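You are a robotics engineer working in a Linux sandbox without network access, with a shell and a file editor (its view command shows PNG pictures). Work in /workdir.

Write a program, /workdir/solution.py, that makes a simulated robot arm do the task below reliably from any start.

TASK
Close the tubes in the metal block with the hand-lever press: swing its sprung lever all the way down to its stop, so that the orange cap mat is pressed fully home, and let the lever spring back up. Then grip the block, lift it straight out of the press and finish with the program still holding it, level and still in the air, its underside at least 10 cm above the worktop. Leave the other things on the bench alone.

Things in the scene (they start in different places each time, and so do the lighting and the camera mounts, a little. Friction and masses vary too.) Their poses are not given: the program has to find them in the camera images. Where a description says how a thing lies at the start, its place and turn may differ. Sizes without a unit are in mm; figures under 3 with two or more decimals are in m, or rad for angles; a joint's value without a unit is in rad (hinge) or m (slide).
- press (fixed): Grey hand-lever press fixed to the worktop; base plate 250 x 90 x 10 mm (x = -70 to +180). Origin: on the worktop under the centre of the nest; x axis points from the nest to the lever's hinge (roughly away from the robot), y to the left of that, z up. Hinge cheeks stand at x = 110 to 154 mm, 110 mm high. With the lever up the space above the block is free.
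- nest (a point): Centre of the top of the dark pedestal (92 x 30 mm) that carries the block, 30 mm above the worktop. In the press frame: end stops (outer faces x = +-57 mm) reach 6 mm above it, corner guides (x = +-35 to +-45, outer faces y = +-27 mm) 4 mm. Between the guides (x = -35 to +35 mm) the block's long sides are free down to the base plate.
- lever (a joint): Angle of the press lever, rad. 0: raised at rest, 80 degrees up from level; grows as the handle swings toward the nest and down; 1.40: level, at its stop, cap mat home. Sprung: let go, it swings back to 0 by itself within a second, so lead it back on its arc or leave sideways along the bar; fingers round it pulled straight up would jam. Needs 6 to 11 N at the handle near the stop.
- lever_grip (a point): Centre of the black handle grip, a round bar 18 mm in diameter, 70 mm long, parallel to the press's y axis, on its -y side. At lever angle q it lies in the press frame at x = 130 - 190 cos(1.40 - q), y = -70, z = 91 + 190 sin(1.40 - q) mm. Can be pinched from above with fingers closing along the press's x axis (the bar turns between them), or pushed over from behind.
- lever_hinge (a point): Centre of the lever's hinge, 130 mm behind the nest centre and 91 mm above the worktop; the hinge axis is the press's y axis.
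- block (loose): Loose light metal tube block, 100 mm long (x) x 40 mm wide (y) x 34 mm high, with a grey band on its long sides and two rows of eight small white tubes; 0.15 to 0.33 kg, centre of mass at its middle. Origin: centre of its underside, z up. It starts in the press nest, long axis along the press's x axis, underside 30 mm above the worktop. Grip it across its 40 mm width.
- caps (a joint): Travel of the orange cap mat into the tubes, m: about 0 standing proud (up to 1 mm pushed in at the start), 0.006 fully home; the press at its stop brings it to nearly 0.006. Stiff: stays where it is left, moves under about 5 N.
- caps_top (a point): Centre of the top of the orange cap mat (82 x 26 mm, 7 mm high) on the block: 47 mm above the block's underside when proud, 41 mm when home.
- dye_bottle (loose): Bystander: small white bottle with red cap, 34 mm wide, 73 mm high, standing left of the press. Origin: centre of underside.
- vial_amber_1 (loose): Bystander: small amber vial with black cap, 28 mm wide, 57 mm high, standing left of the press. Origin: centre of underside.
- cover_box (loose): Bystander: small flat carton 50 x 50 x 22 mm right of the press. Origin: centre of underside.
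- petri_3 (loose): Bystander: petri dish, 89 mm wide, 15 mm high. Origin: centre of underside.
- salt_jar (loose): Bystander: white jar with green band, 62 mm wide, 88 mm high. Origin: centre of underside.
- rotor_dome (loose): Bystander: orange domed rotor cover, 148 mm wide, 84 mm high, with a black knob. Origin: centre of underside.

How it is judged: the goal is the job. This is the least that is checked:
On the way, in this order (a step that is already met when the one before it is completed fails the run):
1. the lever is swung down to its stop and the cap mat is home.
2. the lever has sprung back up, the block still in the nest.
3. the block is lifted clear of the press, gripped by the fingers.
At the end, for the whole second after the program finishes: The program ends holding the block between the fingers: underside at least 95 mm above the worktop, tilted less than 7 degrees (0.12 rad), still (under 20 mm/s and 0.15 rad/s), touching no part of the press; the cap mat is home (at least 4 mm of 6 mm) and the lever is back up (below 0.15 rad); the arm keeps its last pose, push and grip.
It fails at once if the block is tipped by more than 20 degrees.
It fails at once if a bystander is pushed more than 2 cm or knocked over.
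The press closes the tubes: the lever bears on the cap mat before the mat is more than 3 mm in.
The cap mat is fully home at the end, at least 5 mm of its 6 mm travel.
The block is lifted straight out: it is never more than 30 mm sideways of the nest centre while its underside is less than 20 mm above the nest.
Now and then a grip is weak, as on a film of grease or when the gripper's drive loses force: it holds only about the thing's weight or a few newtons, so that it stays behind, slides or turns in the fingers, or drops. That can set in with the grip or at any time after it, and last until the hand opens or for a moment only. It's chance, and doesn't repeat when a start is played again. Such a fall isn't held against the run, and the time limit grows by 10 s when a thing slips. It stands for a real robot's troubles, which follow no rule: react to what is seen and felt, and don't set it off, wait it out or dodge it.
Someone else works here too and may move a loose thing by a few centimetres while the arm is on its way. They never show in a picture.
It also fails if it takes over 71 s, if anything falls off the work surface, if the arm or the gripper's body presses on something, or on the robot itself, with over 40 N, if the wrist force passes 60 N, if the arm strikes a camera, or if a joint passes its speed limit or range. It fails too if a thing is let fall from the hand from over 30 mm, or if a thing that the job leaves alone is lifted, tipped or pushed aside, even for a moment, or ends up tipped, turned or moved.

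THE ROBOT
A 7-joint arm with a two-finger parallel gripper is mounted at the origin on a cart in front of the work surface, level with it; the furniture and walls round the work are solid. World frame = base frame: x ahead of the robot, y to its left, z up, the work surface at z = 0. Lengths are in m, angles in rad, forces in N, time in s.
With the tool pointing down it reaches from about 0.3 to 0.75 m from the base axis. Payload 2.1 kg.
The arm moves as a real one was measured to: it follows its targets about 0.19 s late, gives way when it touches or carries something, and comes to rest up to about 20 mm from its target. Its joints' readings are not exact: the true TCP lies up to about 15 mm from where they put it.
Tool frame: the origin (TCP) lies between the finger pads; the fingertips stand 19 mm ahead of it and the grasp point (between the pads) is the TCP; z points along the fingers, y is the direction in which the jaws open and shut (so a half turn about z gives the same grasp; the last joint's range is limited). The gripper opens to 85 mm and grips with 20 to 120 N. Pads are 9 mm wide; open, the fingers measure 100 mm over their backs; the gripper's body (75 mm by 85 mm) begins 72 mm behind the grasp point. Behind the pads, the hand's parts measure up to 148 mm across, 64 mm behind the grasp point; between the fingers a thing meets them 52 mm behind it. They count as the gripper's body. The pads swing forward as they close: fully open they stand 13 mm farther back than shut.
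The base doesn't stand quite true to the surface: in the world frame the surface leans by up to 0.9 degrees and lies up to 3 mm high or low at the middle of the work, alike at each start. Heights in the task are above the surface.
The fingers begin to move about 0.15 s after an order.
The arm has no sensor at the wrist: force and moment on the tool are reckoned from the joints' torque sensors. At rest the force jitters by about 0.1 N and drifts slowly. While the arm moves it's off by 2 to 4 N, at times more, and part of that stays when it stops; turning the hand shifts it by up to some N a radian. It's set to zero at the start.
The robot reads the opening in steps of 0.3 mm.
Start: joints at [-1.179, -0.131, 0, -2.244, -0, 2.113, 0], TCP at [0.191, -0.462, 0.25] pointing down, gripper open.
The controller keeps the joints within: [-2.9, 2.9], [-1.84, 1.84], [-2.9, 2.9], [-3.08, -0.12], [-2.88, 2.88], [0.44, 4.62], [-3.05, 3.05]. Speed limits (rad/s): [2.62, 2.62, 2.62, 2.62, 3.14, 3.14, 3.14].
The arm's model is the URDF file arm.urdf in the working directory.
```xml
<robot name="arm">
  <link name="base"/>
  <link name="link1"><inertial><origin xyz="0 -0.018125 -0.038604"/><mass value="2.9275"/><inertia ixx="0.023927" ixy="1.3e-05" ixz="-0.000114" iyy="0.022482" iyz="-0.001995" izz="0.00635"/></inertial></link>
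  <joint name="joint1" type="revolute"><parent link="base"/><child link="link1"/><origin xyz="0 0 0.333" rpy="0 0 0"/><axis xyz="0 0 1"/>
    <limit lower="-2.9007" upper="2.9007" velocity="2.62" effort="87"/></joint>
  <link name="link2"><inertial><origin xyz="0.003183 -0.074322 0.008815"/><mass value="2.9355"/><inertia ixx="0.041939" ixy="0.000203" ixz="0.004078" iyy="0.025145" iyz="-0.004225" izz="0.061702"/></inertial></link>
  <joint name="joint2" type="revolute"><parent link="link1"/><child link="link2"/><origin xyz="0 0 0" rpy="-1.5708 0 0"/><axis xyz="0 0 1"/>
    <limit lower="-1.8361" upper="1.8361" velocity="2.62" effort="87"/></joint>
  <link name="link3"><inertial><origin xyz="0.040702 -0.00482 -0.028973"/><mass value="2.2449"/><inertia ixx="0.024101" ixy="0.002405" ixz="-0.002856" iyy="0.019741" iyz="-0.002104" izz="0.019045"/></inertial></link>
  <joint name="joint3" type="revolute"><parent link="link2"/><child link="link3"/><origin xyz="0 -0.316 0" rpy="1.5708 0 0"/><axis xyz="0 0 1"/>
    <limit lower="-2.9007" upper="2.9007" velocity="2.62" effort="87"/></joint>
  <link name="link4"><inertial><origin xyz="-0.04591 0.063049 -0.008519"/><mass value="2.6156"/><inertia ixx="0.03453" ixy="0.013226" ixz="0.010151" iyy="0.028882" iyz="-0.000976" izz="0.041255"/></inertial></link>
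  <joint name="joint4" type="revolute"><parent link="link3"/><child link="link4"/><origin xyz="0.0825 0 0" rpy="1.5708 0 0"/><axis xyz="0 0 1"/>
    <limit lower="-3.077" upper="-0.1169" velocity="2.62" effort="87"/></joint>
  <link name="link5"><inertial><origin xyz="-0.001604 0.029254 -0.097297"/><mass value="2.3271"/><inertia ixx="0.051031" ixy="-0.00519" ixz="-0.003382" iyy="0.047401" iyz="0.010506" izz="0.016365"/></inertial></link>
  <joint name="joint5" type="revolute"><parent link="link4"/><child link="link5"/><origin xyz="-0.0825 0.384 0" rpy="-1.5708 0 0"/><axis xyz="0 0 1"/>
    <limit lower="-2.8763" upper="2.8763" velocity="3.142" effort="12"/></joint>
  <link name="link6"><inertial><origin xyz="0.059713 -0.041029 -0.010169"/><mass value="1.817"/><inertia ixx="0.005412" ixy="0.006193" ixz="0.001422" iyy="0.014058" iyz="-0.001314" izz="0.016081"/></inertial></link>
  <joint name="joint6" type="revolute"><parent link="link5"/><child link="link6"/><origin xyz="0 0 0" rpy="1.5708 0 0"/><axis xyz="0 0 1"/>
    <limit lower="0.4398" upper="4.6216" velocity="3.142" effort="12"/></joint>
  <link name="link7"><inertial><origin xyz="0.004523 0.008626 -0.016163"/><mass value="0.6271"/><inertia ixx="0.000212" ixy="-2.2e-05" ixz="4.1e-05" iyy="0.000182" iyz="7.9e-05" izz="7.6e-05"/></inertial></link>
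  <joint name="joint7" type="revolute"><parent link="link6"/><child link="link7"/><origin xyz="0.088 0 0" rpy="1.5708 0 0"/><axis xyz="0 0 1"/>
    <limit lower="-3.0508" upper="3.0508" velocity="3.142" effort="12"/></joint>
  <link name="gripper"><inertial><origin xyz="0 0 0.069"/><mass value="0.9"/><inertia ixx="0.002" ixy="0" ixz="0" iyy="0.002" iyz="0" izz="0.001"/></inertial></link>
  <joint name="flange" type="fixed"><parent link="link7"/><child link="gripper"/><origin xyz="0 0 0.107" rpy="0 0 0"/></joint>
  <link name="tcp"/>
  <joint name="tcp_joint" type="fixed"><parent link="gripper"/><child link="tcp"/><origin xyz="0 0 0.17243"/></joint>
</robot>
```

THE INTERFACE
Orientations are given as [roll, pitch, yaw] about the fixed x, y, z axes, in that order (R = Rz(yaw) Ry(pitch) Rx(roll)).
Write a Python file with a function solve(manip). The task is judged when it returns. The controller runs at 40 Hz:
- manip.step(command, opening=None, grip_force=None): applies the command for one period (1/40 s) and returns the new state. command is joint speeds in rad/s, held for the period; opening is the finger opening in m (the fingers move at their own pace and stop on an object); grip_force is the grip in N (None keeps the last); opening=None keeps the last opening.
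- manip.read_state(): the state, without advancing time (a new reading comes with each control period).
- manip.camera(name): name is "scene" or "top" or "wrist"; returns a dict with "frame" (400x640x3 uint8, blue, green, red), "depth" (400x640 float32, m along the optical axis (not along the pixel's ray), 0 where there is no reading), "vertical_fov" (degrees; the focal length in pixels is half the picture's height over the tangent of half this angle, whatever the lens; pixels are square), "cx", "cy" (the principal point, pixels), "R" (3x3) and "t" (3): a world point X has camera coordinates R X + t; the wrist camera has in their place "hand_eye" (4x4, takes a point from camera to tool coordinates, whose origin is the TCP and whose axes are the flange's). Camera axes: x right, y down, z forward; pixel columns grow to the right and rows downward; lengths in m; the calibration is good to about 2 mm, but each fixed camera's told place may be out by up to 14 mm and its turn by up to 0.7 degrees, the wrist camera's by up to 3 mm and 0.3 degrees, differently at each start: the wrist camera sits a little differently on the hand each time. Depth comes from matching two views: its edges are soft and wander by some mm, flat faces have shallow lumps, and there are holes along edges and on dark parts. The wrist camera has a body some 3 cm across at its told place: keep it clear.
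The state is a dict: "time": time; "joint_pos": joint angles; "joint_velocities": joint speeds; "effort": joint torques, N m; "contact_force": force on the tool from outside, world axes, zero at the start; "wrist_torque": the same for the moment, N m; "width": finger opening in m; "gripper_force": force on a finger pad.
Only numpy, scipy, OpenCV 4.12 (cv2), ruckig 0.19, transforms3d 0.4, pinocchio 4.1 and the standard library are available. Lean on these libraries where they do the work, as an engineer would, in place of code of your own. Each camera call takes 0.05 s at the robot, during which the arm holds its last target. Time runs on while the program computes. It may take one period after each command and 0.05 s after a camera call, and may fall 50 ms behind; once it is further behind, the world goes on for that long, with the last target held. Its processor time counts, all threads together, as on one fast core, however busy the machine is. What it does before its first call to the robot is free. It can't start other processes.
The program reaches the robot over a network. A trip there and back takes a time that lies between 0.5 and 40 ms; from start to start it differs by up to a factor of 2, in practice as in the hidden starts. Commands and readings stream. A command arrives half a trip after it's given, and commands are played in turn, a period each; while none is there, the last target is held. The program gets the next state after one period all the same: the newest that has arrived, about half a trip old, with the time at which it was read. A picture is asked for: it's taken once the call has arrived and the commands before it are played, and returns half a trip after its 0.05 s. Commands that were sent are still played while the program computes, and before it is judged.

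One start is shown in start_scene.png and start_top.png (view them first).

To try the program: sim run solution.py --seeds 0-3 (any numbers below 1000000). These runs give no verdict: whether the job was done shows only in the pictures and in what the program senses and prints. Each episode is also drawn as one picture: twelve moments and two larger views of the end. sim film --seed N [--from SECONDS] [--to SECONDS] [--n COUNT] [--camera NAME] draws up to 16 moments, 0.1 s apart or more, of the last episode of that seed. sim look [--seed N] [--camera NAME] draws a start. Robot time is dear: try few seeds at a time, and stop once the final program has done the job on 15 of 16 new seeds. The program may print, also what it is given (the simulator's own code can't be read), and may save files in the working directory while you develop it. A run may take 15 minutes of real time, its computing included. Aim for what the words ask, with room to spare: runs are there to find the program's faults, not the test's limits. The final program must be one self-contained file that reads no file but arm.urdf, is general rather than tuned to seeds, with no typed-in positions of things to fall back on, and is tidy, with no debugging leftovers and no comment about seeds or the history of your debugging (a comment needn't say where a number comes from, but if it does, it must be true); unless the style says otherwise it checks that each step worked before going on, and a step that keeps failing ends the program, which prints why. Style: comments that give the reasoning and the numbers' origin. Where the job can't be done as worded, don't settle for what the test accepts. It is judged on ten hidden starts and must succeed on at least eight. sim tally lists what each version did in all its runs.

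View /workdir/start_scene.png

View /workdir/start_top.png

```bash
cd /workdir; ls -la; sim --help; sim run --help; sim look --help; sim film --help; nproc
```

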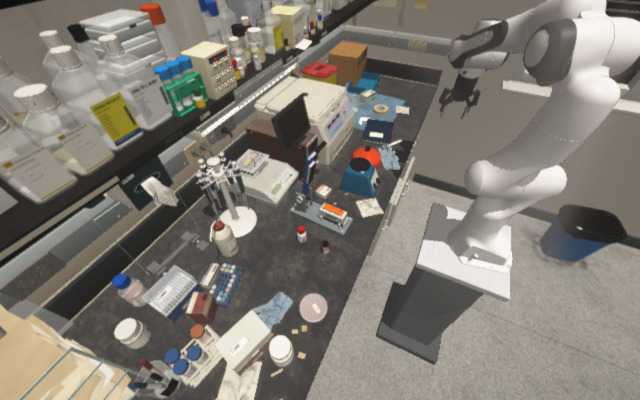

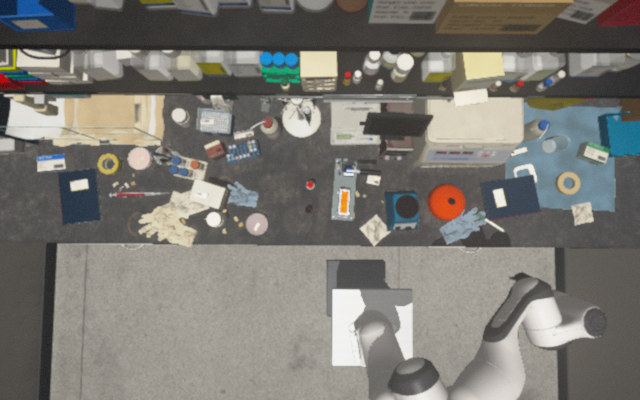

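```text
total 804
drwxr-xr-x  3 agent agent   4096 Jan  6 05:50 .
drwxr-xr-x 23 root  root    4096 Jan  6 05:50 ..
-rw-r--r--  1 agent agent   3549 Jan  1  1970 arm.urdf
drwxr-xr-x  2 agent agent   4096 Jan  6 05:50 pics
-rw-r--r--  1 agent agent 408955 Jan  1  1970 start_scene.png
-rw-r--r--  1 agent agent 395298 Jan  1  1970 start_top.png
usage: sim [-h] {run,look,film,tally} ...

positional arguments:
  {run,look,film,tally}

options:
  -h, --help            show this help message and exit
usage: sim run [-h] [--seeds SEEDS] [--film] program

positional arguments:
  program

options:
  -h, --help     show this help message and exit
  --seeds SEEDS
  --film
usage: sim look [-h] [--seed SEED] [--camera CAMERA]

options:
  -h, --help       show this help message and exit
  --seed SEED
  --camera CAMERA
usage: sim film [-h] [--seed SEED] [--from START] [--to STOP] [--n N]
                [--camera CAMERA]

options:
  -h, --help       show this help message and exit
  --seed SEED
  --from START
  --to STOP
  --n N
  --camera CAMERA
4
```

```bash
cd /workdir; ls -la . pics; sim tally; mkdir -p dev; cat > dev/probe0.py <<'E'
import numpy as np, pickle
def solve(manip):
    d={n:manip.camera(n) for n in ("scene","top","wrist")}
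    d['s']=manip.read_state()
    print(d['s'])
    for n in ("scene","top","wrist"):
        print(n,{k:v for k,v in d[n].items() if k not in('frame','depth')})
    pickle.dump(d,open('/workdir/dev/p0_%d.pkl'%(int(abs(d['top']['t'][0])*1e7)%100000),'wb'))
E
sim run dev/probe0.py --seeds 0-3; ls dev pics
```

```text
.:
total 804
drwxr-xr-x  3 agent agent   4096 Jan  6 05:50 .
drwxr-xr-x 23 root  root    4096 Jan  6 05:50 ..
-rw-r--r--  1 agent agent   3549 Jan  1  1970 arm.urdf
drwxr-xr-x  2 agent agent   4096 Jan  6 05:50 pics
-rw-r--r--  1 agent agent 408955 Jan  1  1970 start_scene.png
-rw-r--r--  1 agent agent 395298 Jan  1  1970 start_top.png

pics:
total 8
drwxr-xr-x 2 agent agent 4096 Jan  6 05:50 .
drwxr-xr-x 3 agent agent 4096 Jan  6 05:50 ..
no runs yet
seed 0: ran (1.45 s)
  peaks (forces smoothed over 0.04 s; joint_speed as a share of its limit): {'wrist_N': 0.06, 'joint_speed': 0.0}
  printed:
    {'time': 0.15, 'joint_pos': array([-1.17899902e+00, -1.22998996e-01, -9.25176346e-09, -2.24285787e+00,
           -9.02736559e-07,  2.11272587e+00,  1.49800409e-06]), 'joint_velocities': array([ 0.00070632, -0.00035731, -0.0006973 ,  0.00169111,  0.00011786,
            0.0010656 ,  0.00053652]), 'effort': array([ 1.06328894e-01, -2.73617037e+01,  1.08014688e-02,  2.36595780e+01,
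            6.80368433e-01,  2.56966435e+00, -4.25927933e-02]), 'contact_force': array([ 0.02747736, -0.1286163 ,  0.08570737]), 'wrist_torque': array([-0.02128577, -0.00941863, -0.00492315]), 'gripper_force': 0.0, 'width': 0.085374}
    scene {'vertical_fov': 73.1091564666643, 'cx': 320.3880095479793, 'cy': 200.12150848462994, 'R': array([[-0.9247441 , -0.38041081, -0.01166019],
           [-0.27824128,  0.6966479 , -0.66125902],
           [ 0.25967313, -0.60825103, -0.75006703]]), 't': array([0.52248151, 0.12973359, 1.02218426])}
    top {'vertical_fov': 56.055834401532124, 'cx': 323.0465757589331, 'cy': 194.0236432876579, 'R': array([[-0.00300824, -0.99998662, -0.004209  ],
           [-0.99892366,  0.00319982, -0.0462739 ],
           [ 0.04628675,  0.00406526, -0.99891992]]), 't': array([0.21262901, 0.53749518, 1.47058541])}
    wrist {'vertical_fov': 68.63728660922024, 'cx': 318.6948906162905, 'cy': 197.6985690010761, 'hand_eye': array([[ 7.21785684e-05,  9.64254732e-01,  2.64976991e-01,
            -7.43736684e-02],
           [-9.99999636e-01, -1.55649761e-04,  8.38807019e-04,
             9.99169396e-03],
           [ 8.50067243e-04, -2.64976956e-01,  9.64254370e-01,
            -1.53134865e-01],
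           [ 0.00000000e+00,  0.00000000e+00,  0.00000000e+00,
             1.00000000e+00]])}
seed 1: ran (1.46 s)
  peaks (forces smoothed over 0.04 s; joint_speed as a share of its limit): {'wrist_N': 0.06, 'joint_speed': 0.0}
  printed:
    {'time': 0.1583, 'joint_pos': array([-1.17899910e+00, -1.23001300e-01, -2.20307464e-06, -2.24285478e+00,
            1.90060059e-06,  2.11272858e+00, -8.08658376e-07]), 'joint_velocities': array([-6.42456766e-06,  4.49979638e-04,  5.79773246e-04,  4.02543540e-05,
           -6.43231474e-04,  2.47336877e-04,  1.94884364e-05]), 'effort': array([  0.15361757, -27.39481489,   0.06083651,  23.69430665,
             0.73289082,   2.57240756,  -0.08840819]), 'contact_force': array([-0.14888657,  0.06566696,  0.08055729]), 'wrist_torque': array([-0.00015624, -0.00482695, -0.01376845]), 'gripper_force': 0.0, 'width': 0.085374}
    scene {'vertical_fov': 73.1091564666643, 'cx': 320.3880095479793, 'cy': 200.12150848462994, 'R': array([[-0.8965349 , -0.4429599 , -0.00342127],
           [-0.33079193,  0.67460787, -0.65990978],
           [ 0.29462158, -0.59050042, -0.75133706]]), 't': array([0.58066383, 0.14719387, 1.00416147])}
    top {'vertical_fov': 56.055834401532124, 'cx': 323.0465757589331, 'cy': 194.0236432876579, 'R': array([[-0.019034  , -0.99980995, -0.00421472],
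           [-0.99956725,  0.0191236 , -0.02235194],
           [ 0.02242829,  0.00378745, -0.99974128]]), 't': array([0.21227119, 0.48850417, 1.47251574])}
    wrist {'vertical_fov': 68.63728660922024, 'cx': 318.6948906162905, 'cy': 197.6985690010761, 'hand_eye': array([[ 7.21785684e-05,  9.64254732e-01,  2.64976991e-01,
            -7.43735060e-02],
           [-9.99999636e-01, -1.55649761e-04,  8.38807019e-04,
             9.98958184e-03],
           [ 8.50067243e-04, -2.64976956e-01,  9.64254370e-01,
            -1.53137912e-01],
           [ 0.00000000e+00,  0.00000000e+00,  0.00000000e+00,
             1.00000000e+00]])}
seed 2: ran (1.46 s)
  peaks (forces smoothed over 0.04 s; joint_speed as a share of its limit): {'wrist_N': 0.06, 'joint_speed': 0.0}
  printed:
    {'time': 0.1583, 'joint_pos': array([-1.17899907e+00, -1.23001438e-01,  2.94375769e-07, -2.24285845e+00,
            7.37081891e-09,  2.11272422e+00, -1.12904917e-06]), 'joint_velocities': array([-4.59871954e-04, -1.25900054e-03, -6.55150552e-05,  8.43728601e-04,
            9.20095773e-04, -7.41018741e-04, -8.82145860e-04]), 'effort': array([ 1.20218673e-01, -2.75482744e+01,  1.61477171e-02,  2.37803928e+01,
            6.60795070e-01,  2.59593667e+00, -3.74201374e-02]), 'contact_force': array([-0.05679392, -0.20552124, -0.14328687]), 'wrist_torque': array([ 0.02314271, -0.01693748,  0.02286669]), 'gripper_force': 0.0, 'width': 0.085374}
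    scene {'vertical_fov': 73.1091564666643, 'cx': 320.3880095479793, 'cy': 200.12150848462994, 'R': array([[-0.90401823, -0.42749055,  0.00169398],
           [-0.32338622,  0.68126546, -0.65673337],
           [ 0.27959327, -0.59424675, -0.75412095]]), 't': array([0.53622256, 0.14249855, 1.0166067 ])}
    top {'vertical_fov': 56.055834401532124, 'cx': 323.0465757589331, 'cy': 194.0236432876579, 'R': array([[-0.03073647, -0.9994621 , -0.01143548],
           [-0.99837424,  0.03124844, -0.04766989],
           [ 0.04800159,  0.00995169, -0.99879768]]), 't': array([0.21699055, 0.51881043, 1.49632195])}
    wrist {'vertical_fov': 68.63728660922024, 'cx': 318.6948906162905, 'cy': 197.6985690010761, 'hand_eye': array([[ 7.21785684e-05,  9.64254732e-01,  2.64976991e-01,
            -7.43706901e-02],
           [-9.99999636e-01, -1.55649761e-04,  8.38807019e-04,
             9.98529151e-03],
           [ 8.50067243e-04, -2.64976956e-01,  9.64254370e-01,
            -1.53142333e-01],
           [ 0.00000000e+00,  0.00000000e+00,  0.00000000e+00,
             1.00000000e+00]])}
seed 3: ran (1.46 s)
  peaks (forces smoothed over 0.04 s; joint_speed as a share of its limit): {'wrist_N': 0.06, 'joint_speed': 0.0}
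  printed:
    {'time': 0.1583, 'joint_pos': array([-1.17900080e+00, -1.23002200e-01, -7.50536217e-07, -2.24285996e+00,
           -1.52001149e-06,  2.11272668e+00,  4.72224459e-07]), 'joint_velocities': array([ 0.00012273,  0.00077245,  0.00096597,  0.00056939, -0.00077454,
           -0.00016758,  0.00018494]), 'effort': array([  0.21959748, -27.41398498,   0.10740706,  23.72491411,
             0.69566291,   2.51171443,  -0.07746967]), 'contact_force': array([-0.34092181,  0.02338649,  0.07647601]), 'wrist_torque': array([-0.00190491,  0.01280769, -0.01054374]), 'gripper_force': 0.0, 'width': 0.085374}
    scene {'vertical_fov': 73.1091564666643, 'cx': 320.3880095479793, 'cy': 200.12150848462994, 'R': array([[-0.8959487 , -0.44382368,  0.01721827],
           [-0.34311994,  0.66700052, -0.66134636],
           [ 0.28203658, -0.59844034, -0.74988301]]), 't': array([0.54972392, 0.16023685, 1.02369772])}
    top {'vertical_fov': 56.055834401532124, 'cx': 323.0465757589331, 'cy': 194.0236432876579, 'R': array([[-0.01221348, -0.99991947, -0.0034482 ],
           [-0.99947231,  0.01231168, -0.0300587 ],
           [ 0.03009874,  0.00307926, -0.99954219]]), 't': array([0.19679059, 0.5100912 , 1.49955821])}
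    wrist {'vertical_fov': 68.63728660922024, 'cx': 318.6948906162905, 'cy': 197.6985690010761, 'hand_eye': array([[ 7.21785684e-05,  9.64254732e-01,  2.64976991e-01,
            -7.43720308e-02],
           [-9.99999636e-01, -1.55649761e-04,  8.38807019e-04,
             9.98974666e-03],
           [ 8.50067243e-04, -2.64976956e-01,  9.64254370e-01,
            -1.53136645e-01],
           [ 0.00000000e+00,  0.00000000e+00,  0.00000000e+00,
             1.00000000e+00]])}
4 run
dev:
p0_22711.pkl
p0_26290.pkl
p0_67905.pkl
p0_69905.pkl
probe0.py

pics:
```

```bash
cd /workdir; cat > dev/v0.py <<'E'
import numpy as np, pickle, glob, cv2
def cloud(c):
    f=200/np.tan(np.radians(c['vertical_fov'])/2)
    v,u=np.mgrid[:400,:640]; z=c['depth']
    P=np.dstack([(u-c['cx'])/f*z,(v-c['cy'])/f*z,z])
    return (P-c['t'])@c['R']
rows=[]
for fn in sorted(glob.glob('dev/p0_*.pkl')):
    d=pickle.load(open(fn,'rb'))
    c=d['top'];W=cloud(c)
    print(fn,[(-d[n]['R'].T@d[n]['t']).round(3) for n in('top','scene')])
    a=cv2.resize(c['frame'][110:260,270:450],None,fx=3,fy=3,interpolation=cv2.INTER_CUBIC)
    h=cv2.applyColorMap(np.clip(W[...,2]/.35*255+10,0,255).astype('uint8'),cv2.COLORMAP_TURBO);h[c['depth']==0]=0
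    b=cv2.resize(h[110:260,270:450],None,fx=3,fy=3,interpolation=0)
    s=cv2.resize(d['scene']['frame'][120:270,240:420],None,fx=3,fy=3,interpolation=cv2.INTER_CUBIC)
    rows.append(np.hstack([a,b,s]))
cv2.imwrite('dev/a.png',np.vstack(rows))
h=cv2.applyColorMap(np.clip(W[...,2]/.8*255+10,0,255).astype('uint8'),cv2.COLORMAP_TURBO);h[c['depth']==0]=0
np.set_printoptions(linewidth=250)
ys=np.arange(.5,-.7,-.05)
print('    ',(ys*100).round().astype(int))
for x in np.arange(1.1,.25,-.05):
    print('%.2f'%x,np.array([int(100*np.max(W[...,2][(abs(W[...,0]-x)<.025)&(abs(W[...,1]-y)<.025)&(c['depth']>0)],initial=-.09)) for y in ys]))
E
python3 dev/v0.py
```

View /workdir/dev/a.png

```text
dev/p0_22711.pkl [array([0.459, 0.197, 1.484]), array([0.273, 0.751, 0.854])]
dev/p0_26290.pkl [array([0.469, 0.205, 1.495]), array([0.254, 0.73 , 0.859])]
dev/p0_67905.pkl [array([0.467, 0.186, 1.515]), array([0.259, 0.75 , 0.864])]
dev/p0_69905.pkl [array([0.453, 0.186, 1.522]), array([0.247, 0.736, 0.859])]
     [ 50  45  40  35  30  25  20  15  10   5   0  -5 -10 -15 -20 -25 -30 -35 -40 -45 -50 -55 -60 -65]
1.10 [-9 -9 -9 -9 -9 -9 -9 -9 -9 -9 -9 -9 -9 -9 -9 -9 -9 -9 -9 -9 -9 -9 -9 -9]
1.05 [-9 -9 -9 -9 -9 -9 -9 -9 -9 -9 -9 -9 -9 -9 -9 -9 -9 -9 -9 -9 -9 -9 -9 -9]
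1.00 [-9 -9 -9 -9 -9 -9 -9 -9 -9 -9 -9 -9 -9 -9 -9 -9 -9 -9 -9 -9 -9 -9 -9 -9]
0.95 [ 4  2 -9 -9 -9 -9 -9 -9 -9 -9 -9 -9 -9 -9 -9 -9 -9 -9 -9 -9 -9 -9  0 -9]
0.90 [ 4  8 16 55 57 56  9 57 56 57 11 57 -9 16 -9 -9 -9 -9 -9 56 -9 -9 18 17]
0.85 [84 86 86 83 84 84 83 83 85 85 85 86 68 66 65 82 82 83 83 80 67 66 62 56]
0.80 [81 81 81 80 80 80 80 80 80 80 80 88 87 87 87 86 80 80 80 80 51 51 51 51]
0.75 [ 4 13 14  1  2  1  3  9 51 51 49 36 35 52 52 51 26 26 26 25 25  9 15  9]
0.70 [ 3  1  1  1  1  1  1  2  3  1 20 22 22 25 26 26 26 26 26 25 24 10  6  0]
0.65 [ 1  1  1  1  1  1  1 13 16  5  4  8  8 17 19 19 18 19 19 19 13  2  0  0]
0.60 [ 1  1  2  1  1  1  0 28 28 28 25  1  0  1  1  4  5  3  0  1  2  1  1  1]
0.55 [ 1  1  1  1  1  6  2  8  8  0  0 10 12 11  4  5  8  5  0  1  2  2  2  1]
0.50 [ 2  1  1  1  2  5  1  7  7  1  1 12 13 13  4  6  8  5  1  2  2  2  2  2]
0.45 [ 2  2  1  1  2  8  1  5  7  1  1 12 14 13  4  5  4  2  1  2  2  2  1  1]
0.40 [3 3 1 1 1 1 1 1 1 1 2 8 9 8 3 1 1 1 1 1 1 0 0 0]
0.35 [3 2 1 1 1 1 1 1 1 1 2 1 1 1 1 0 1 1 0 0 0 1 0 0]
0.30 [-9 -9 -9 -9 -9 -9 -9 -9 -9 -9 -9 -9 -9 -9 -9 -9 56 56 52 -9 -9 -9 -9 -9]
```

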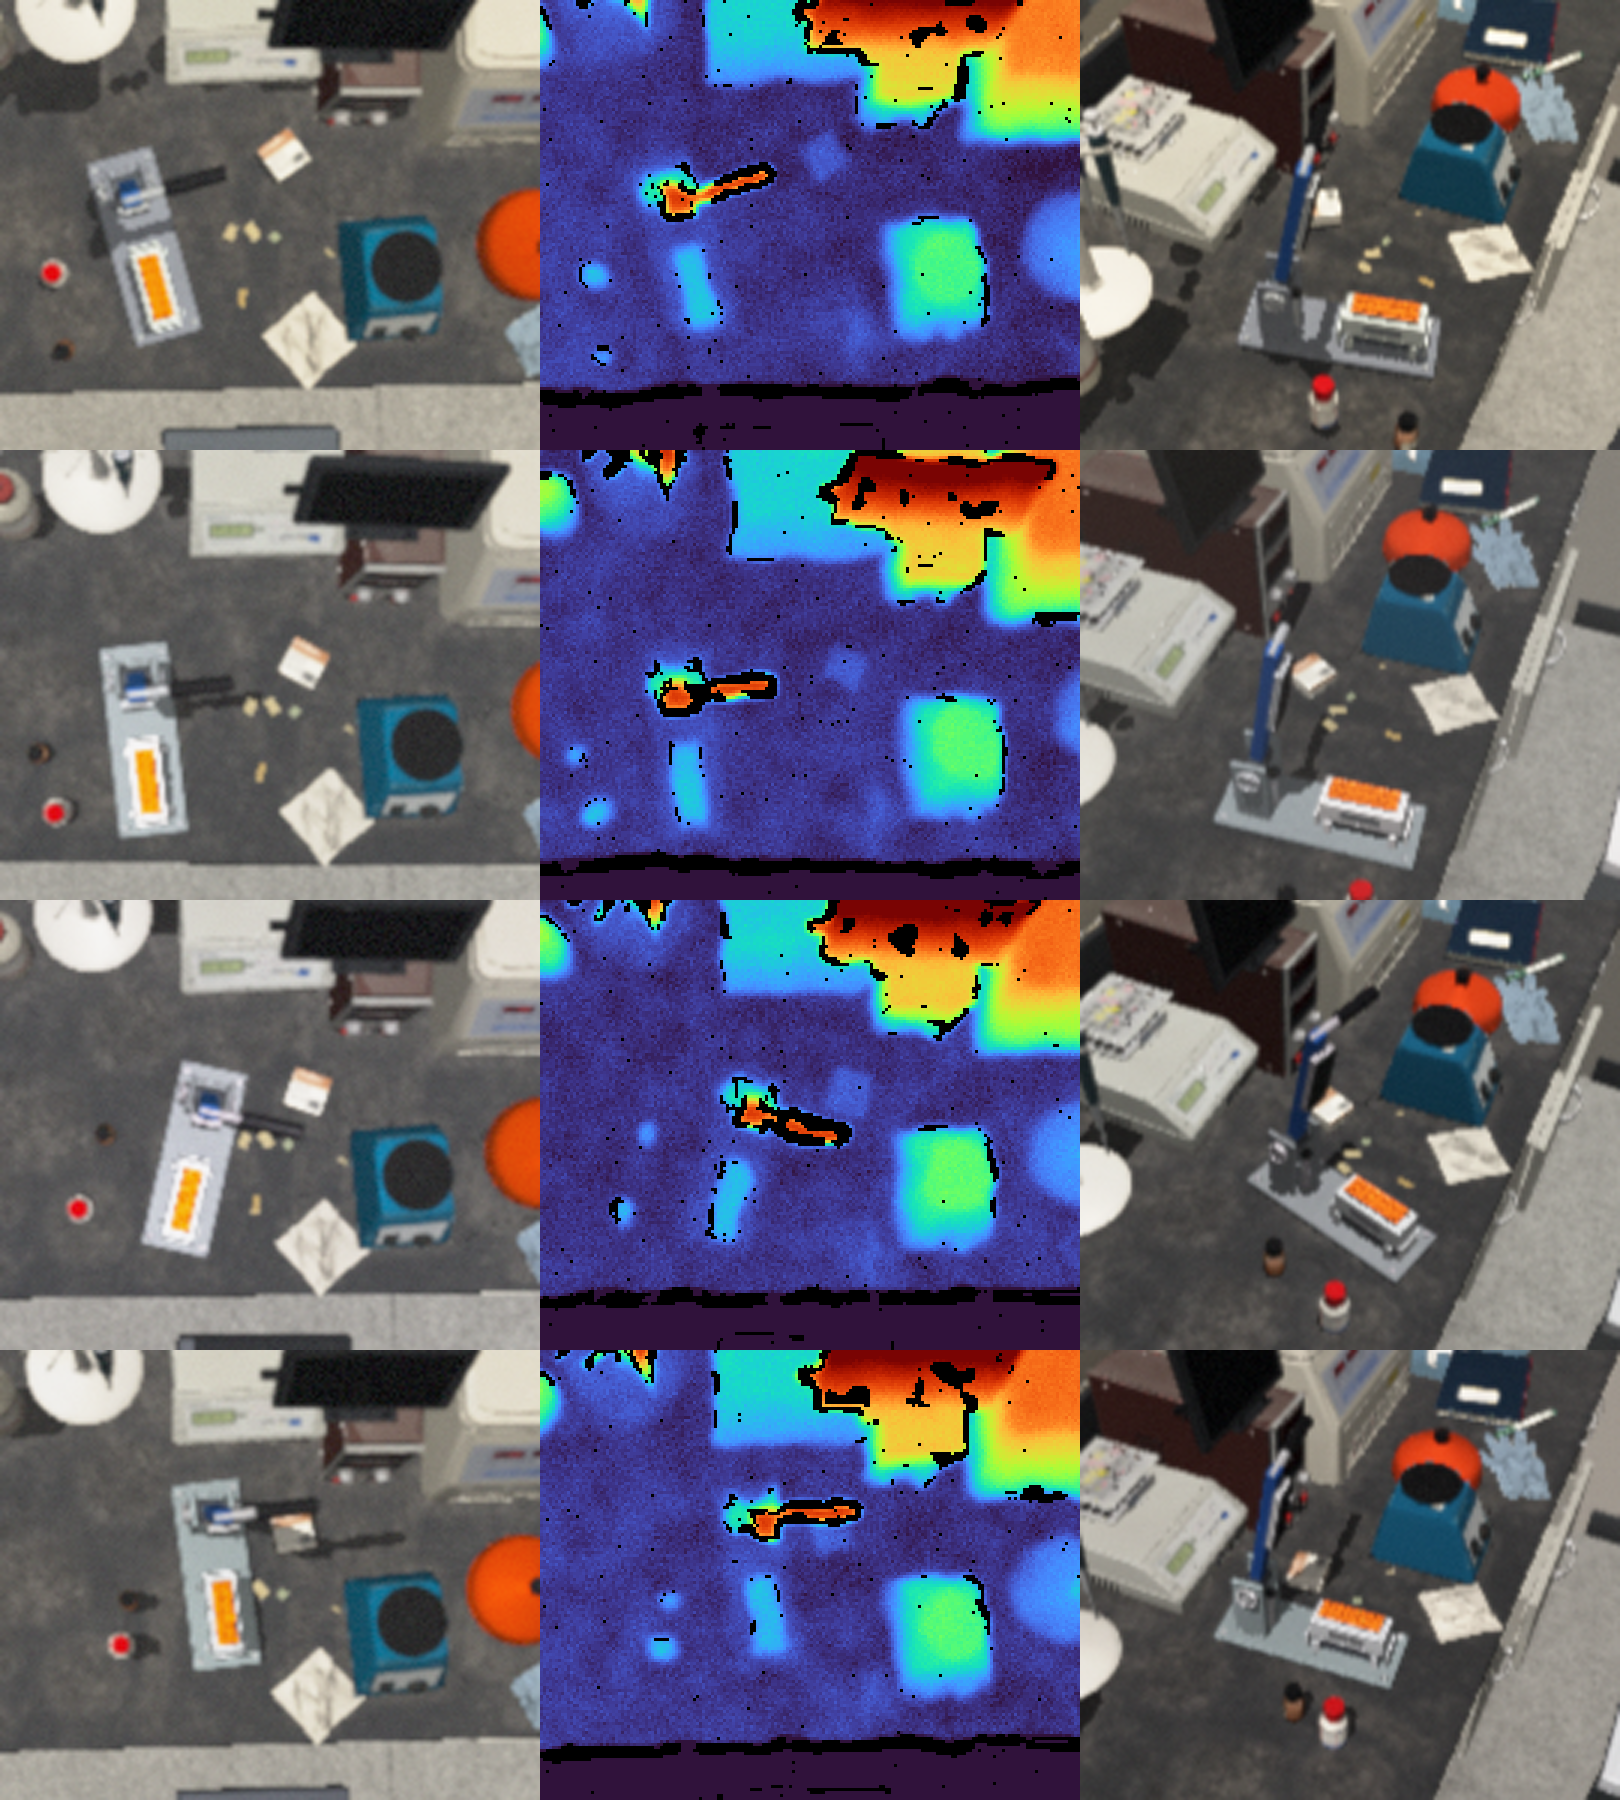

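```bash
cd /workdir; cat > dev/base.py <<'E'
import cv2
import numpy as np
import pinocchio as pin
DT=1/40
def down(yaw):
    return pin.rpy.rpyToMatrix(np.pi,0.,yaw)
def ease(u): return u**3*(10-15*u+6*u*u)
class Arm:
    def __init__(s,manip):
        s.model=pin.buildModelFromUrdf('arm.urdf'); s.data=s.model.createData(); s.tcp=s.model.getFrameId('tcp')
        s.manip=manip; s.state=manip.read_state()
        s.ref=np.array(s.state['joint_pos']); s.sent=s.ref.copy(); s.trim=np.zeros(7)
    def fk(s,q):
        pin.framesForwardKinematics(s.model,s.data,q); return s.data.oMf[s.tcp].copy()
    def pose(s): return s.fk(s.state['joint_pos'])
    def ik(s,p,R,q):
        q=q.copy()
        for _ in range(100):
            T=s.fk(q); e=np.r_[p-T.translation,pin.log3(R@T.rotation.T)]
            if np.abs(e).max()<2e-5: break
            J=pin.computeFrameJacobian(s.model,s.data,q,s.tcp,pin.LOCAL_WORLD_ALIGNED).copy(); J[:,2]=0
            d=J.T@np.linalg.solve(J@J.T+1e-5*np.eye(6),e); q+=d/max(1,np.abs(d).max()/.3)
        return q
    def tick(s,**k):
        v=np.clip((s.ref+s.trim-s.sent)/DT,-1.8,1.8); s.sent+=v*DT; s.state=s.manip.step(v,**k)
    def movej(s,q,T):
        a=s.ref.copy(); n=int(T/DT)
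        for i in range(n): s.ref=a+(q-a)*ease((i+1)/n); s.tick()
    def movel(s,p,R,T):
        A=s.fk(s.ref); n=int(T/DT); w=pin.log3(A.rotation.T@R)
        for i in range(n):
            u=ease((i+1)/n); s.ref=s.ik(A.translation+(p-A.translation)*u,A.rotation@pin.exp3(w*u),s.ref); s.tick()
    def wait(s,T,g=0,**k):
        for i in range(int(T/DT)):
            s.trim+=g*DT*(s.ref-s.state['joint_pos']); s.tick(**k)
def cloud(c):
    f=200/np.tan(np.radians(c['vertical_fov'])/2)
    v,u=np.mgrid[:400,:640]; z=c['depth']
    P=np.dstack([(u-c['cx'])/f*z,(v-c['cy'])/f*z,z])
    return (P-c['t'])@c['R']
def coarse(c):
    W=cloud(c); hsv=cv2.cvtColor(c['frame'],cv2.COLOR_BGR2HSV)
    m=cv2.inRange(hsv,(6,130,110),(28,255,255))
    n,l,st,_=cv2.connectedComponentsWithStats(m); best=None
    for i in range(1,n):
        if not 60<st[i,4]<400: continue
        P=W[(l==i)&(c['depth']>0)]
        if len(P)<30: continue
        w,V=np.linalg.eigh(np.cov(P[:,:2].T)); sz=np.sqrt(12*w)
        cost=abs(sz[0]-.026)+abs(sz[1]-.082)+abs(np.median(P[:,2])-.077)
        if best is None or cost<best[0]: best=(cost,P.mean(0),np.arctan(V[1,1]/V[0,1]))
    return best
E
cat > dev/rec.py <<'E'

import pickle as _pk
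class _Rec:
    def __init__(s,m): s.m=m; s.log=[]; s.pics=[]; s.st=None
    def step(s,v,opening=None,grip_force=None):
        s.st=s.m.step(v,opening,grip_force); s.log.append((np.array(v),opening,grip_force,s.st)); return s.st
    def read_state(s): s.st=s.m.read_state(); return s.st
    def camera(s,n):
        c=s.m.camera(n); s.pics.append((n,c,s.st)); return c
_solve=solve
def solve(manip):
    r=_Rec(manip)
    try: _solve(r)
    finally:
        k=int(abs(r.pics[0][1]['t'][0])*1e7)%100000
        print('log',k)
        _pk.dump((r.log,r.pics),open('/workdir/dev/log_%d.pkl'%k,'wb'))
E
cat > dev/p1.py <<'E'
def solve(manip):
    a=Arm(manip); _,p,yaw=coarse(manip.camera('top')); print(p,yaw)
    Rz=pin.rpy.rpyToMatrix(0,0,yaw); o=np.r_[p[:2],0]
    def shot():
        a.wait(.8); print('raw',(a.pose().translation-a.fk(a.ref).translation).round(4),(a.state['joint_pos']-a.ref).round(4))
        a.wait(1.2,2.5); print('trim',(a.pose().translation-a.fk(a.ref).translation).round(4),a.trim.round(4),a.state['contact_force'].round(1)); manip.camera('wrist')
    a.movej(a.ik(o+Rz@[.03,-.03,.36],down(yaw),a.ref),2.5); shot()
    a.movel(o+Rz@[.098,-.07,.34],down(yaw-np.pi/2),1.8); shot()
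    a.movel(o+Rz@[-.03,-.03,.36],down(yaw),1.8)
    a.movel(o+Rz@[-.01,0,.15],down(yaw),1.8); shot(); manip.camera('scene')
E
cat dev/base.py dev/p1.py dev/rec.py > dev/run.py; sim run dev/run.py --seeds 0; ls pics
```

```text
seed 0: ran (15.38 s)
  peaks (forces smoothed over 0.04 s; joint_speed as a share of its limit): {'wrist_N': 1.29, 'joint_speed': 0.48}
  printed:
    [0.43702761 0.22702384 0.07868618] 0.11883087906245746
    raw [ 0.0064  0.002  -0.0056] [-0.0099  0.0093  0.0086 -0.0075  0.      0.0313 -0.0142]
    trim [-0.0003 -0.      0.0009] [ 0.0187 -0.0105 -0.0143  0.0057 -0.     -0.0304  0.0238] [-7.4 -3.  -2.3]
    raw [-0.0106  0.0003  0.0042] [ 0.0208 -0.0191 -0.0147 -0.0092  0.     -0.0249  0.0046]
    trim [ 0.0009  0.0007 -0.0003] [-0.0152  0.0086  0.0162  0.0114 -0.      0.0096  0.0102] [-0.1 -1.   0.7]
    raw [0.0086 0.0004 0.001 ] [-0.0243  0.0193  0.017   0.027   0.     -0.008  -0.0151]
    trim [-0.0001 -0.0003  0.0003] [ 0.0192 -0.0348 -0.0144 -0.0356 -0.0001  0.0193  0.0225] [-10.1  -1.8   0.3]
    log 26290
seed 0 drawn, picture: /workdir/pics/film_5_0.png
1 run
film_5_0.png
```

```bash
cd /workdir; cat > dev/v1.py <<'E'
import numpy as np, pickle, sys, cv2
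log,pics=pickle.load(open('dev/log_%s.pkl'%sys.argv[1],'rb'))
rows=[]
w=[p for p in pics if p[0]=='wrist']
if len(sys.argv)>2: w=[w[int(i)] for i in sys.argv[2:]]
for n,c,s in w:
    h=cv2.applyColorMap(np.clip(c['depth']/c['depth'][c['depth']>0].mean()*170,0,255).astype('uint8'),cv2.COLORMAP_TURBO);h[c['depth']==0]=0
    print(s['time'],c['depth'][c['depth']>0].min())
    rows.append(np.hstack([c['frame'],h]))
cv2.imwrite('dev/a.png',np.vstack(rows))
E
python3 dev/v1.py 26290; python3 -c "import matplotlib; print(matplotlib.__version__)"
python3 - <<'E'
import numpy as np,pickle
np.set_printoptions(linewidth=200,suppress=True,precision=1)
log,_=pickle.load(open('/workdir/dev/log_26290.pkl','rb'))
q=np.array([l[3]['joint_pos'] for l in log]); c=q[0]+np.cumsum([l[0] for l in log],0)/40
for i in range(0,len(log),6): print('%.2f'%log[i][3]['time'],(c[i]-q[i])*1000,(q[i]-q[max(i-1,0)])*40000,log[i][3]['contact_force'])
E
```

View /workdir/dev/a.png

```text
4.525 0.05975326
8.35 0.060042735
13.975 0.059749056
0.07 [ 0. -0.  0.  0. -0. -0.  0.] [0. 0. 0. 0. 0. 0. 0.] [ 0.1 -0.1  0. ]
0.23 [ 4.9 -0.1  0.   0.8 -0.  -0.9  0.9] [-0.  -0.1  0.   0.1  0.1  0.   0.1] [-0.1 -0.3  0. ]
0.38 [27.1 -0.7 -0.   4.5 -0.  -5.1  5.1] [28.9 -0.1  0.   0.   0.  -0.   0.1] [-1.1 -0.4 -0.1]
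0.53 [ 62.4  -1.9  -0.   12.8  -0.  -14.3  14.4] [180.2  -0.1   0.1   0.9   0.    0.   -0.1] [-2.6 -0.7 -0.8]
0.68 [100.8  -3.8  -0.   23.3   0.  -29.3  29.5] [394.2  -0.1  -0.1  37.3   0.    0.   -0. ] [-3.9  0.5 -3. ]
0.82 [137.5  -6.5  -0.1  32.3  -0.  -49.7  42.8] [621.6   0.1   1.5  80.7   0.   -8.2 100.9] [-2.5 -0.8 -0.8]
0.97 [168.1  -9.9  -0.6  37.7  -0.  -62.5  46.4] [ 837.    -0.1    4.9  140.7    0.  -129.6  173.9] [-3.1 -0.1  0. ]
1.12 [190.5 -13.7  -1.6  39.   -0.  -67.6  46.2] [1010.1   -0.2    7.9  181.2    0.1 -177.7  211.8] [-2.3 -0.5 -0. ]
1.27 [203.2 -17.8  -3.   37.8  -0.  -70.1  44.1] [1129.6   -0.1    9.7  202.2    0.1 -200.6  231.4] [-3.8 -1.1  0.5]
1.43 [204.9 -21.9  -4.5  34.9  -0.  -70.5  40.5] [1187.8   -0.1   10.3  210.6   -0.1 -211.1  237. ] [-3.1 -0.9 -0.4]
1.57 [195.3 -25.8  -6.   30.3  -0.  -68.9  35.9] [1178.6   -1.5    9.5  207.     0.  -210.9  228.2] [-4.4 -0.9  0.2]
1.73 [175.3 -27.7  -7.3  25.5  -0.  -65.1  30.6] [1102.7  -19.8    7.9  180.5   -0.1 -199.9  206.2] [-5.7 -0.2 -1.4]
1.88 [146.6 -25.8  -8.2  21.6  -0.  -59.2  25.1] [ 965.9  -39.     5.1  144.7   -0.1 -178.4  172.3] [-5.1 -0.9 -1.8]
2.02 [112.2 -21.4  -8.7  18.2  -0.  -52.1  20. ] [ 779.8  -46.     2.   107.7    0.  -145.7  128.5] [-5.1 -0.2 -2.9]
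2.17 [ 76.1 -16.3  -8.8  15.1  -0.  -44.8  16.2] [ 563.1  -40.2   -0.    73.2    0.1 -105.9   80. ] [-7.9 -1.5 -1.3]
2.33 [ 43.2 -12.2  -8.8  11.9  -0.  -38.3  14.1] [341.4 -26.6  -0.   43.7   0.  -64.8  33.9] [-8.1 -3.3 -1.7]
2.48 [ 19.2  -9.8  -8.8   9.   -0.  -33.5  14.1] [146.7 -11.   -0.   20.   -0.  -29.1   0. ] [-7.8 -3.3 -1.5]
2.62 [ 10.   -9.3  -8.8   7.5  -0.  -31.5  14.2] [16.9 -0.1 -0.   4.4  0.  -4.8 -0.1] [-6.8 -3.  -1.2]
2.77 [  9.9  -9.3  -8.6   7.5  -0.  -31.3  14.2] [-0.1  0.  -0.1 -0.  -0.  -0.8 -0. ] [-6.7 -3.5 -1.5]
2.92 [  9.9  -9.3  -8.6   7.5  -0.  -31.3  14.2] [-0.1 -0.1 -0.1  0.1  0.1 -0.3 -0.1] [-6.5 -3.6 -1.4]
3.08 [  9.9  -9.3  -8.6   7.5  -0.  -31.3  14.2] [-0.1  0.1 -0.   0.1  0.1 -0.  -0.1] [-6.2 -3.5 -1.5]
3.23 [  9.9  -9.3  -8.6   7.5  -0.  -31.3  14.2] [ 0.   0.  -0.  -0.1  0.1  0.   0. ] [-6.2 -3.7 -1.3]
3.38 [ 10.5  -9.8  -9.1   7.9  -0.  -33.2  15. ] [-0.1  0.1 -0.1  0.1 -0.   0.   0. ] [-6.3 -3.7 -1.3]
3.52 [ 14.2 -13.3 -12.3  10.2  -0.  -42.5  20.4] [ -0.1   0.   -1.   10.3  -0.1 -41.6   0. ] [-7.5 -2.  -0.9]
3.67 [ 17.9 -15.9 -14.8   9.4  -0.  -42.4  25.7] [  0.  -11.4  -6.6  23.7   0.1 -71.7   0.2] [-8.3 -2.6 -1.7]
3.83 [ 21.4 -15.7 -16.5   7.3  -0.  -38.   28.7] [  3.7 -24.   -8.8  16.5   0.  -59.3  21.7] [-7.2 -3.8 -1.3]
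3.98 [ 22.5 -13.4 -16.5   5.9  -0.  -33.8  28.5] [ 21.4 -23.9 -16.3   3.7   0.1 -33.   29.8] [-8.5 -2.7 -1.4]
4.12 [ 21.4 -11.  -15.8   5.7  -0.  -31.2  26.6] [ 21.8 -11.2 -12.1  -0.1   0.1 -13.3  25.2] [-7.3 -2.8 -0.9]
4.28 [ 19.9 -10.  -15.1   5.5  -0.  -30.   24.7] [13.5 -0.1 -7.2 -0.1  0.1 -2.4 14.1] [-6.4 -2.3 -1.5]
4.42 [ 18.9  -9.5 -14.6   5.3  -0.  -29.3  23.6] [ 5.2 -0.  -4.1  0.  -0.1 -0.2  4.5] [-7.5 -2.6 -2.9]
4.62 [ 18.5  -9.1 -14.2   5.1  -0.  -28.9  23.6] [ 0.1  0.  -1.6 -0.  -0.1 -0.  -0.1] [-7.8 -3.  -2.3]
4.78 [ 17.3  -7.2 -14.    6.6  -0.  -28.5  39.2] [-0.1  0.  -1.1 -0.   0.1  0.  22.4] [-7.8 -3.3 -2.3]
4.92 [ 12.5  -0.1 -13.4  12.2  -0.  -27.   84.2] [ -0.    0.1  -7.5  -0.   -0.1   0.1 198.2] [-7.4 -1.6 -2.3]
5.08 [  3.6  13.8 -11.   23.2  -0.  -24.1 146.5] [  0.1  -0.  -23.3  -0.1   0.   -0.  516.6] [-8.  -4.1 -0. ]
5.22 [ -9.1  32.9  -5.8  38.6  -0.  -20.3 208.9] [ -0.1  24.6 -42.4  23.3  -0.   -0.1 886.4] [-6.5 -1.4  0.2]
5.38 [-19.9  47.9  -1.3  50.5  -0.  -16.1 257.7] [ -61.   101.3  -13.1   88.6    0.2   -0.  1207.5] [-6.9 -0.1 -0.1]
5.53 [-22.3  54.5  -0.7  56.4  -0.  -12.3 284.9] [-101.2  165.6   -2.5  139.4   -0.     0.1 1417. ] [-5.7 -0.9  0.4]
5.67 [-21.1  53.9  -0.3  57.1  -0.   -9.3 284.5] [-107.   195.1   -2.3  167.    -0.    -0.1 1489.3] [-5.5 -0.4 -0.8]
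5.83 [-18.1  48.2  -0.   53.1  -0.   -7.3 255.3] [ -96.5  192.5   -1.7  170.8   -0.1    0.1 1404.2] [-2.6  0.5 -1.2]
5.97 [-14.   39.    0.2  45.3  -0.   -6.1 202.5] [ -77.7  166.7   -0.8  152.9   -0.    -0.1 1171. ] [-1.6  1.5  0.4]
6.12 [ -9.3  27.9   0.3  35.1  -0.   -5.6 136.7] [-54.7 125.1  -0.5 118.2   0.1  -0.  832.7] [-0.1 -0.4 -1.9]
6.28 [-5.  17.2  0.3 24.8 -0.  -5.4 73.8] [-30.4  75.9  -0.1  74.    0.    0.  463.3] [ 0.7  1.7 -1.4]
6.42 [-2.5 10.2  0.3 17.8 -0.  -5.4 34.3] [ -9.8  29.6   0.1  31.8   0.1   0.  165.3] [-0.7  0.1  0. ]
6.58 [-2.1  8.6  0.4 15.6 -0.  -5.4 22.6] [ 0.   0.9 -0.   5.7  0.  -0.1 39.3] [-0.1  0.5 -0.8]
6.72 [-2.1  8.6  0.3 15.  -0.  -5.4 19.9] [-0.   0.   0.1  2.5 -0.  -0.   8.6] [ 0.2  1.4 -1.2]
6.88 [-2.1  8.6  0.3 14.9 -0.  -5.4 19.3] [-0.1  0.1 -0.  -0.  -0.  -0.   1.9] [-0.7  1.6 -1.5]
7.03 [-2.1  8.6  0.3 14.9 -0.  -5.4 19.2] [ 0.   0.1 -0.   0.  -0.1  0.   0.5] [-0.7  1.4 -1.5]
7.17 [-2.1  8.6  0.4 14.9 -0.  -5.4 19.2] [ 0.2  0.  -0.  -0.1 -0.1 -0.1  0.1] [-0.8  1.7 -1.3]
7.33 [-9.8 15.7  5.9 18.3 -0.   3.9 17.4] [-3.6  2.1 -0.1  1.8  0.   0.   0.1] [-0.8  1.  -1.7]
7.47 [-15.2  20.2  11.4  19.5  -0.   13.3  15.7] [-20.8  27.4  -0.   22.7  -0.   -0.   -0.1] [ 1.8 -0.4 -2. ]
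7.62 [-18.   19.7  16.9  17.8  -0.   17.9  14. ] [-23.5  45.9  -0.   24.1  -0.1  50.4  -0. ] [ 1.6  1.2 -2.1]
7.78 [-19.7  15.6  21.5  15.4  -0.   15.8  12.2] [-27.3  45.3  17.   18.6  -0.   54.6   0.1] [ 1.5  1.9 -1.5]
7.92 [-18.8  10.6  21.5  12.8  -0.   12.8  10.5] [-29.   27.5  35.   12.   -0.   34.5   0. ] [ 1.7 -0.4 -2.3]
8.07 [-17.4   7.4  19.3  10.7  -0.   10.9   8.8] [-18.3   5.3  28.6   4.1   0.   14.6  -0. ] [ 1.7  0.7 -0.9]
8.22 [-16.4   5.9  17.3   8.9  -0.   10.5   7. ] [-10.    0.2  15.9   4.5  -0.1   3.3   0. ] [ 0.2 -0.   0. ]
8.43 [-15.5   4.6  15.8   7.2  -0.   10.5   5.5] [-14.1   0.1  13.9   1.6  -0.1   5.   -0. ] [-0.4 -0.8  0.6]
8.57 [-14.3   1.7  15.7   4.   -0.   10.7  -6. ] [-0.6  0.1  0.4 -0.   0.1  0.1 -0.1] [ 0.  -0.6  0.5]
8.72 [-10.3 -11.8  14.6 -10.6  -0.   11.8 -57.4] [  0.   -0.2  14.7   0.1  -0.2   0.  -48.5] [ 0.3 -0.6  0.3]
8.88 [  -1.8  -39.4   11.1  -40.    -0.    13.6 -126.1] [  -0.1   -1.    28.9    0.    -0.    -0.1 -427.2] [ 0.2  0.7 -2. ]
9.03 [  11.5  -76.5    5.5  -80.2   -0.    15.  -190.8] [   0.4  -63.8   43.4  -51.6   -0.1   -0.1 -815.7] [-0.9 -1.4 -2.3]
9.18 [  23.8 -104.8    1.5 -108.5   -0.    14.7 -241.4] [   70.5  -213.1    10.6  -213.9    -0.     -0.1 -1147.2] [-0.   0.9  0.3]
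9.32 [  28.7 -116.9    0.8 -118.5   -0.    11.9 -270.9] [  123.5  -329.7     3.8  -319.7     0.     -0.1 -1364.8] [-1.3  0.8 -1.8]
9.47 [  29.8 -115.2    0.2 -114.3   -0.     6.7 -273.6] [  144.4  -383.8     4.1  -360.8     0.      0.  -1449.4] [-2.2 -1.2 -1.4]
9.62 [  28.2 -103.3   -0.3 -100.1   -0.1    0.2 -248. ] [  144.1  -378.8     2.8  -349.8     0.1     0.  -1382.3] [-4.8  1.1 -0.9]
9.78 [  24.   -84.8   -0.6  -79.9   -0.    -5.8 -199.1] [  128.6  -329.3     1.5  -299.7    -0.1     0.  -1169.8] [-5.6 -2.6 -1.5]
9.93 [  17.5  -63.    -0.7  -58.    -0.   -10.  -136.6] [  99.1 -250.3    0.7 -225.2   -0.1   -0.  -852.8] [-7.2 -2.5  0.3]
10.07 [ 10.4 -42.   -0.8 -38.2  -0.  -11.8 -74.6] [  58.8 -156.8    0.  -141.5    0.     0.  -498.7] [-6.9 -1.3 -1.9]
10.22 [  5.6 -27.5  -0.8 -24.7  -0.  -12.  -31.7] [  20.1  -67.2    0.   -64.3    0.1    0.  -197.4] [-7.5 -4.4 -2.3]
10.38 [  5.1 -22.3  -0.8 -23.3  -0.   -7.7 -16.7] [  0.   -6.    0.1 -14.3   0.    0.  -50.5] [-7.7 -2.8  0. ]
10.53 [  6.8 -17.6  -0.8 -35.5  -0.   11.9 -11.7] [  0.8  -0.   -0.1 -30.5   0.    0.   -8.3] [-8.7 -2.5 -0.7]
10.68 [  9.6  -6.6  -0.8 -55.3  -0.1  52.5  -7.9] [ 10.1   0.   -0.1 -97.6   0.    7.1   0. ] [-7.9 -3.1 -0.6]
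10.82 [ 12.2  12.9  -0.8 -69.4  -0.   88.7  -2.6] [  24.2   22.5    0.1 -235.    -0.   279.5   -0.1] [-8.5 -3.4  1.4]
10.97 [ 14.1  33.7  -0.8 -72.1  -0.1 108.3   4. ] [  35.6  121.1   -0.  -311.3    0.1  453.4    0. ] [-7.7 -3.4 -0.3]
11.12 [ 15.3  49.7  -0.8 -65.8  -0.  116.4  11.2] [  41.7  228.5    0.1 -324.5   -0.1  557.     0. ] [-7.8 -2.8  0.3]
11.28 [ 15.7  59.4  -0.8 -53.   -0.  113.7  18. ] [  43.4  308.9   -0.  -287.8    0.   591.     0.2] [-9.5 -3.8 -2.2]
11.43 [ 15.3  60.5  -0.8 -38.   -0.1 101.1  23.9] [  40.6  350.2   -0.  -217.2    0.   556.5    0. ] [-7.2 -3.6 -2.2]
11.57 [ 14.1  50.8  -0.8 -25.2  -0.   80.8  28. ] [  33.9  344.4   -0.1 -133.9   -0.2  461.7    8.5] [-6.6 -3.  -0.4]
11.72 [ 12.3  31.5  -0.8 -17.6  -0.1  56.8  28. ] [ 26.3 286.7   0.  -59.4  -0.2 325.6  20.2] [-7.2 -3.1 -1.3]
11.88 [ 10.4   8.5  -0.8 -15.5  -0.1  34.7  26.5] [ 15.2 187.5   0.   -8.4   0.  175.8  13.6] [-6.4 -3.  -0.7]
12.03 [  9.3  -7.8  -0.8 -15.6  -0.1  20.7  25.5] [ 4.2 69.6 -0.1 -0.1  0.2 59.   3.8] [-8.3 -5.1 -2.1]
12.18 [  9.2 -10.8  -0.8 -15.6  -0.1  18.   25.3] [ 0.   0.  -0.1 -0.   0.   7.4  0.3] [-7.9 -3.  -1.1]
12.32 [  9.2 -10.8  -0.8 -15.6  -0.1  17.6  25.3] [-0.  -0.  -0.  -0.   0.1  1.7  0.3] [-8.3 -2.2 -0.7]
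12.47 [  9.2 -10.8  -0.8 -15.6  -0.1  17.6  25.3] [-0.1  0.   0.   0.  -0.  -0.1  0. ] [-8.3 -2.4 -0.5]
12.62 [  9.2 -10.8  -0.8 -15.6  -0.1  17.6  25.3] [ 0.1 -0.   0.1  0.  -0.1 -0.1  0. ] [-8.1 -2.3 -0.6]
12.78 [  9.2 -10.8  -0.8 -15.6  -0.1  17.6  25.3] [ 0.   0.1  0.   0.1 -0.  -0.1 -0. ] [-8.  -2.1 -0.5]
12.93 [ 16.7 -16.8  -6.1 -24.1  -0.1  20.1  29.7] [ 2.2  0.1  0.1  0.2  0.  -0.1  7.8] [-7.7 -2.6 -0.5]
13.07 [ 23.3 -24.1 -12.4 -34.   -0.1  23.1  30.8] [24.8  0.  -0.  -6.3 -0.   0.  37.8] [-6.3 -2.5  0.7]
13.22 [ 26.  -31.3 -18.7 -40.3  -0.1  24.5  27.5] [ 36.2  -0.   -3.8 -32.3  -0.1  20.4  41.4] [-7.4 -4.2 -0.8]
13.38 [ 24.7 -38.5 -21.  -42.6  -0.1  22.4  23.9] [ 46.3  -3.4 -35.1 -39.8  -0.1  26.8  19.7] [-9.  -2.5 -0.5]
13.53 [ 22.1 -42.9 -19.3 -42.2  -0.1  19.9  22.6] [ 29.  -27.8 -38.1 -40.1   0.   12.5  -0.1] [-9.5 -1.   0.1]
13.68 [ 20.5 -42.2 -16.6 -40.2  -0.1  19.1  22.2] [ 13.7 -46.7 -25.4 -34.8  -0.    0.1  -0.1] [-7.9 -3.9 -1.4]
13.82 [ 19.7 -37.9 -14.7 -37.1  -0.1  18.7  21.9] [  6.8 -45.6 -10.9 -27.7  -0.1  -0.1   0.1] [-7.4 -2.6 -1.6]
13.97 [ 19.1 -32.8 -13.9 -33.8  -0.1  18.4  21.5] [  3.5 -28.3  -1.9 -17.3  -0.1  -0.1  -0. ] [-10.1  -1.8   0.3]
Traceback (most recent call last):
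  File "<string>", line 1, in <module>
    import matplotlib; print(matplotlib.__version__)
    ^^^^^^^^^^^^^^^^^
ModuleNotFoundError: No module named 'matplotlib'
```

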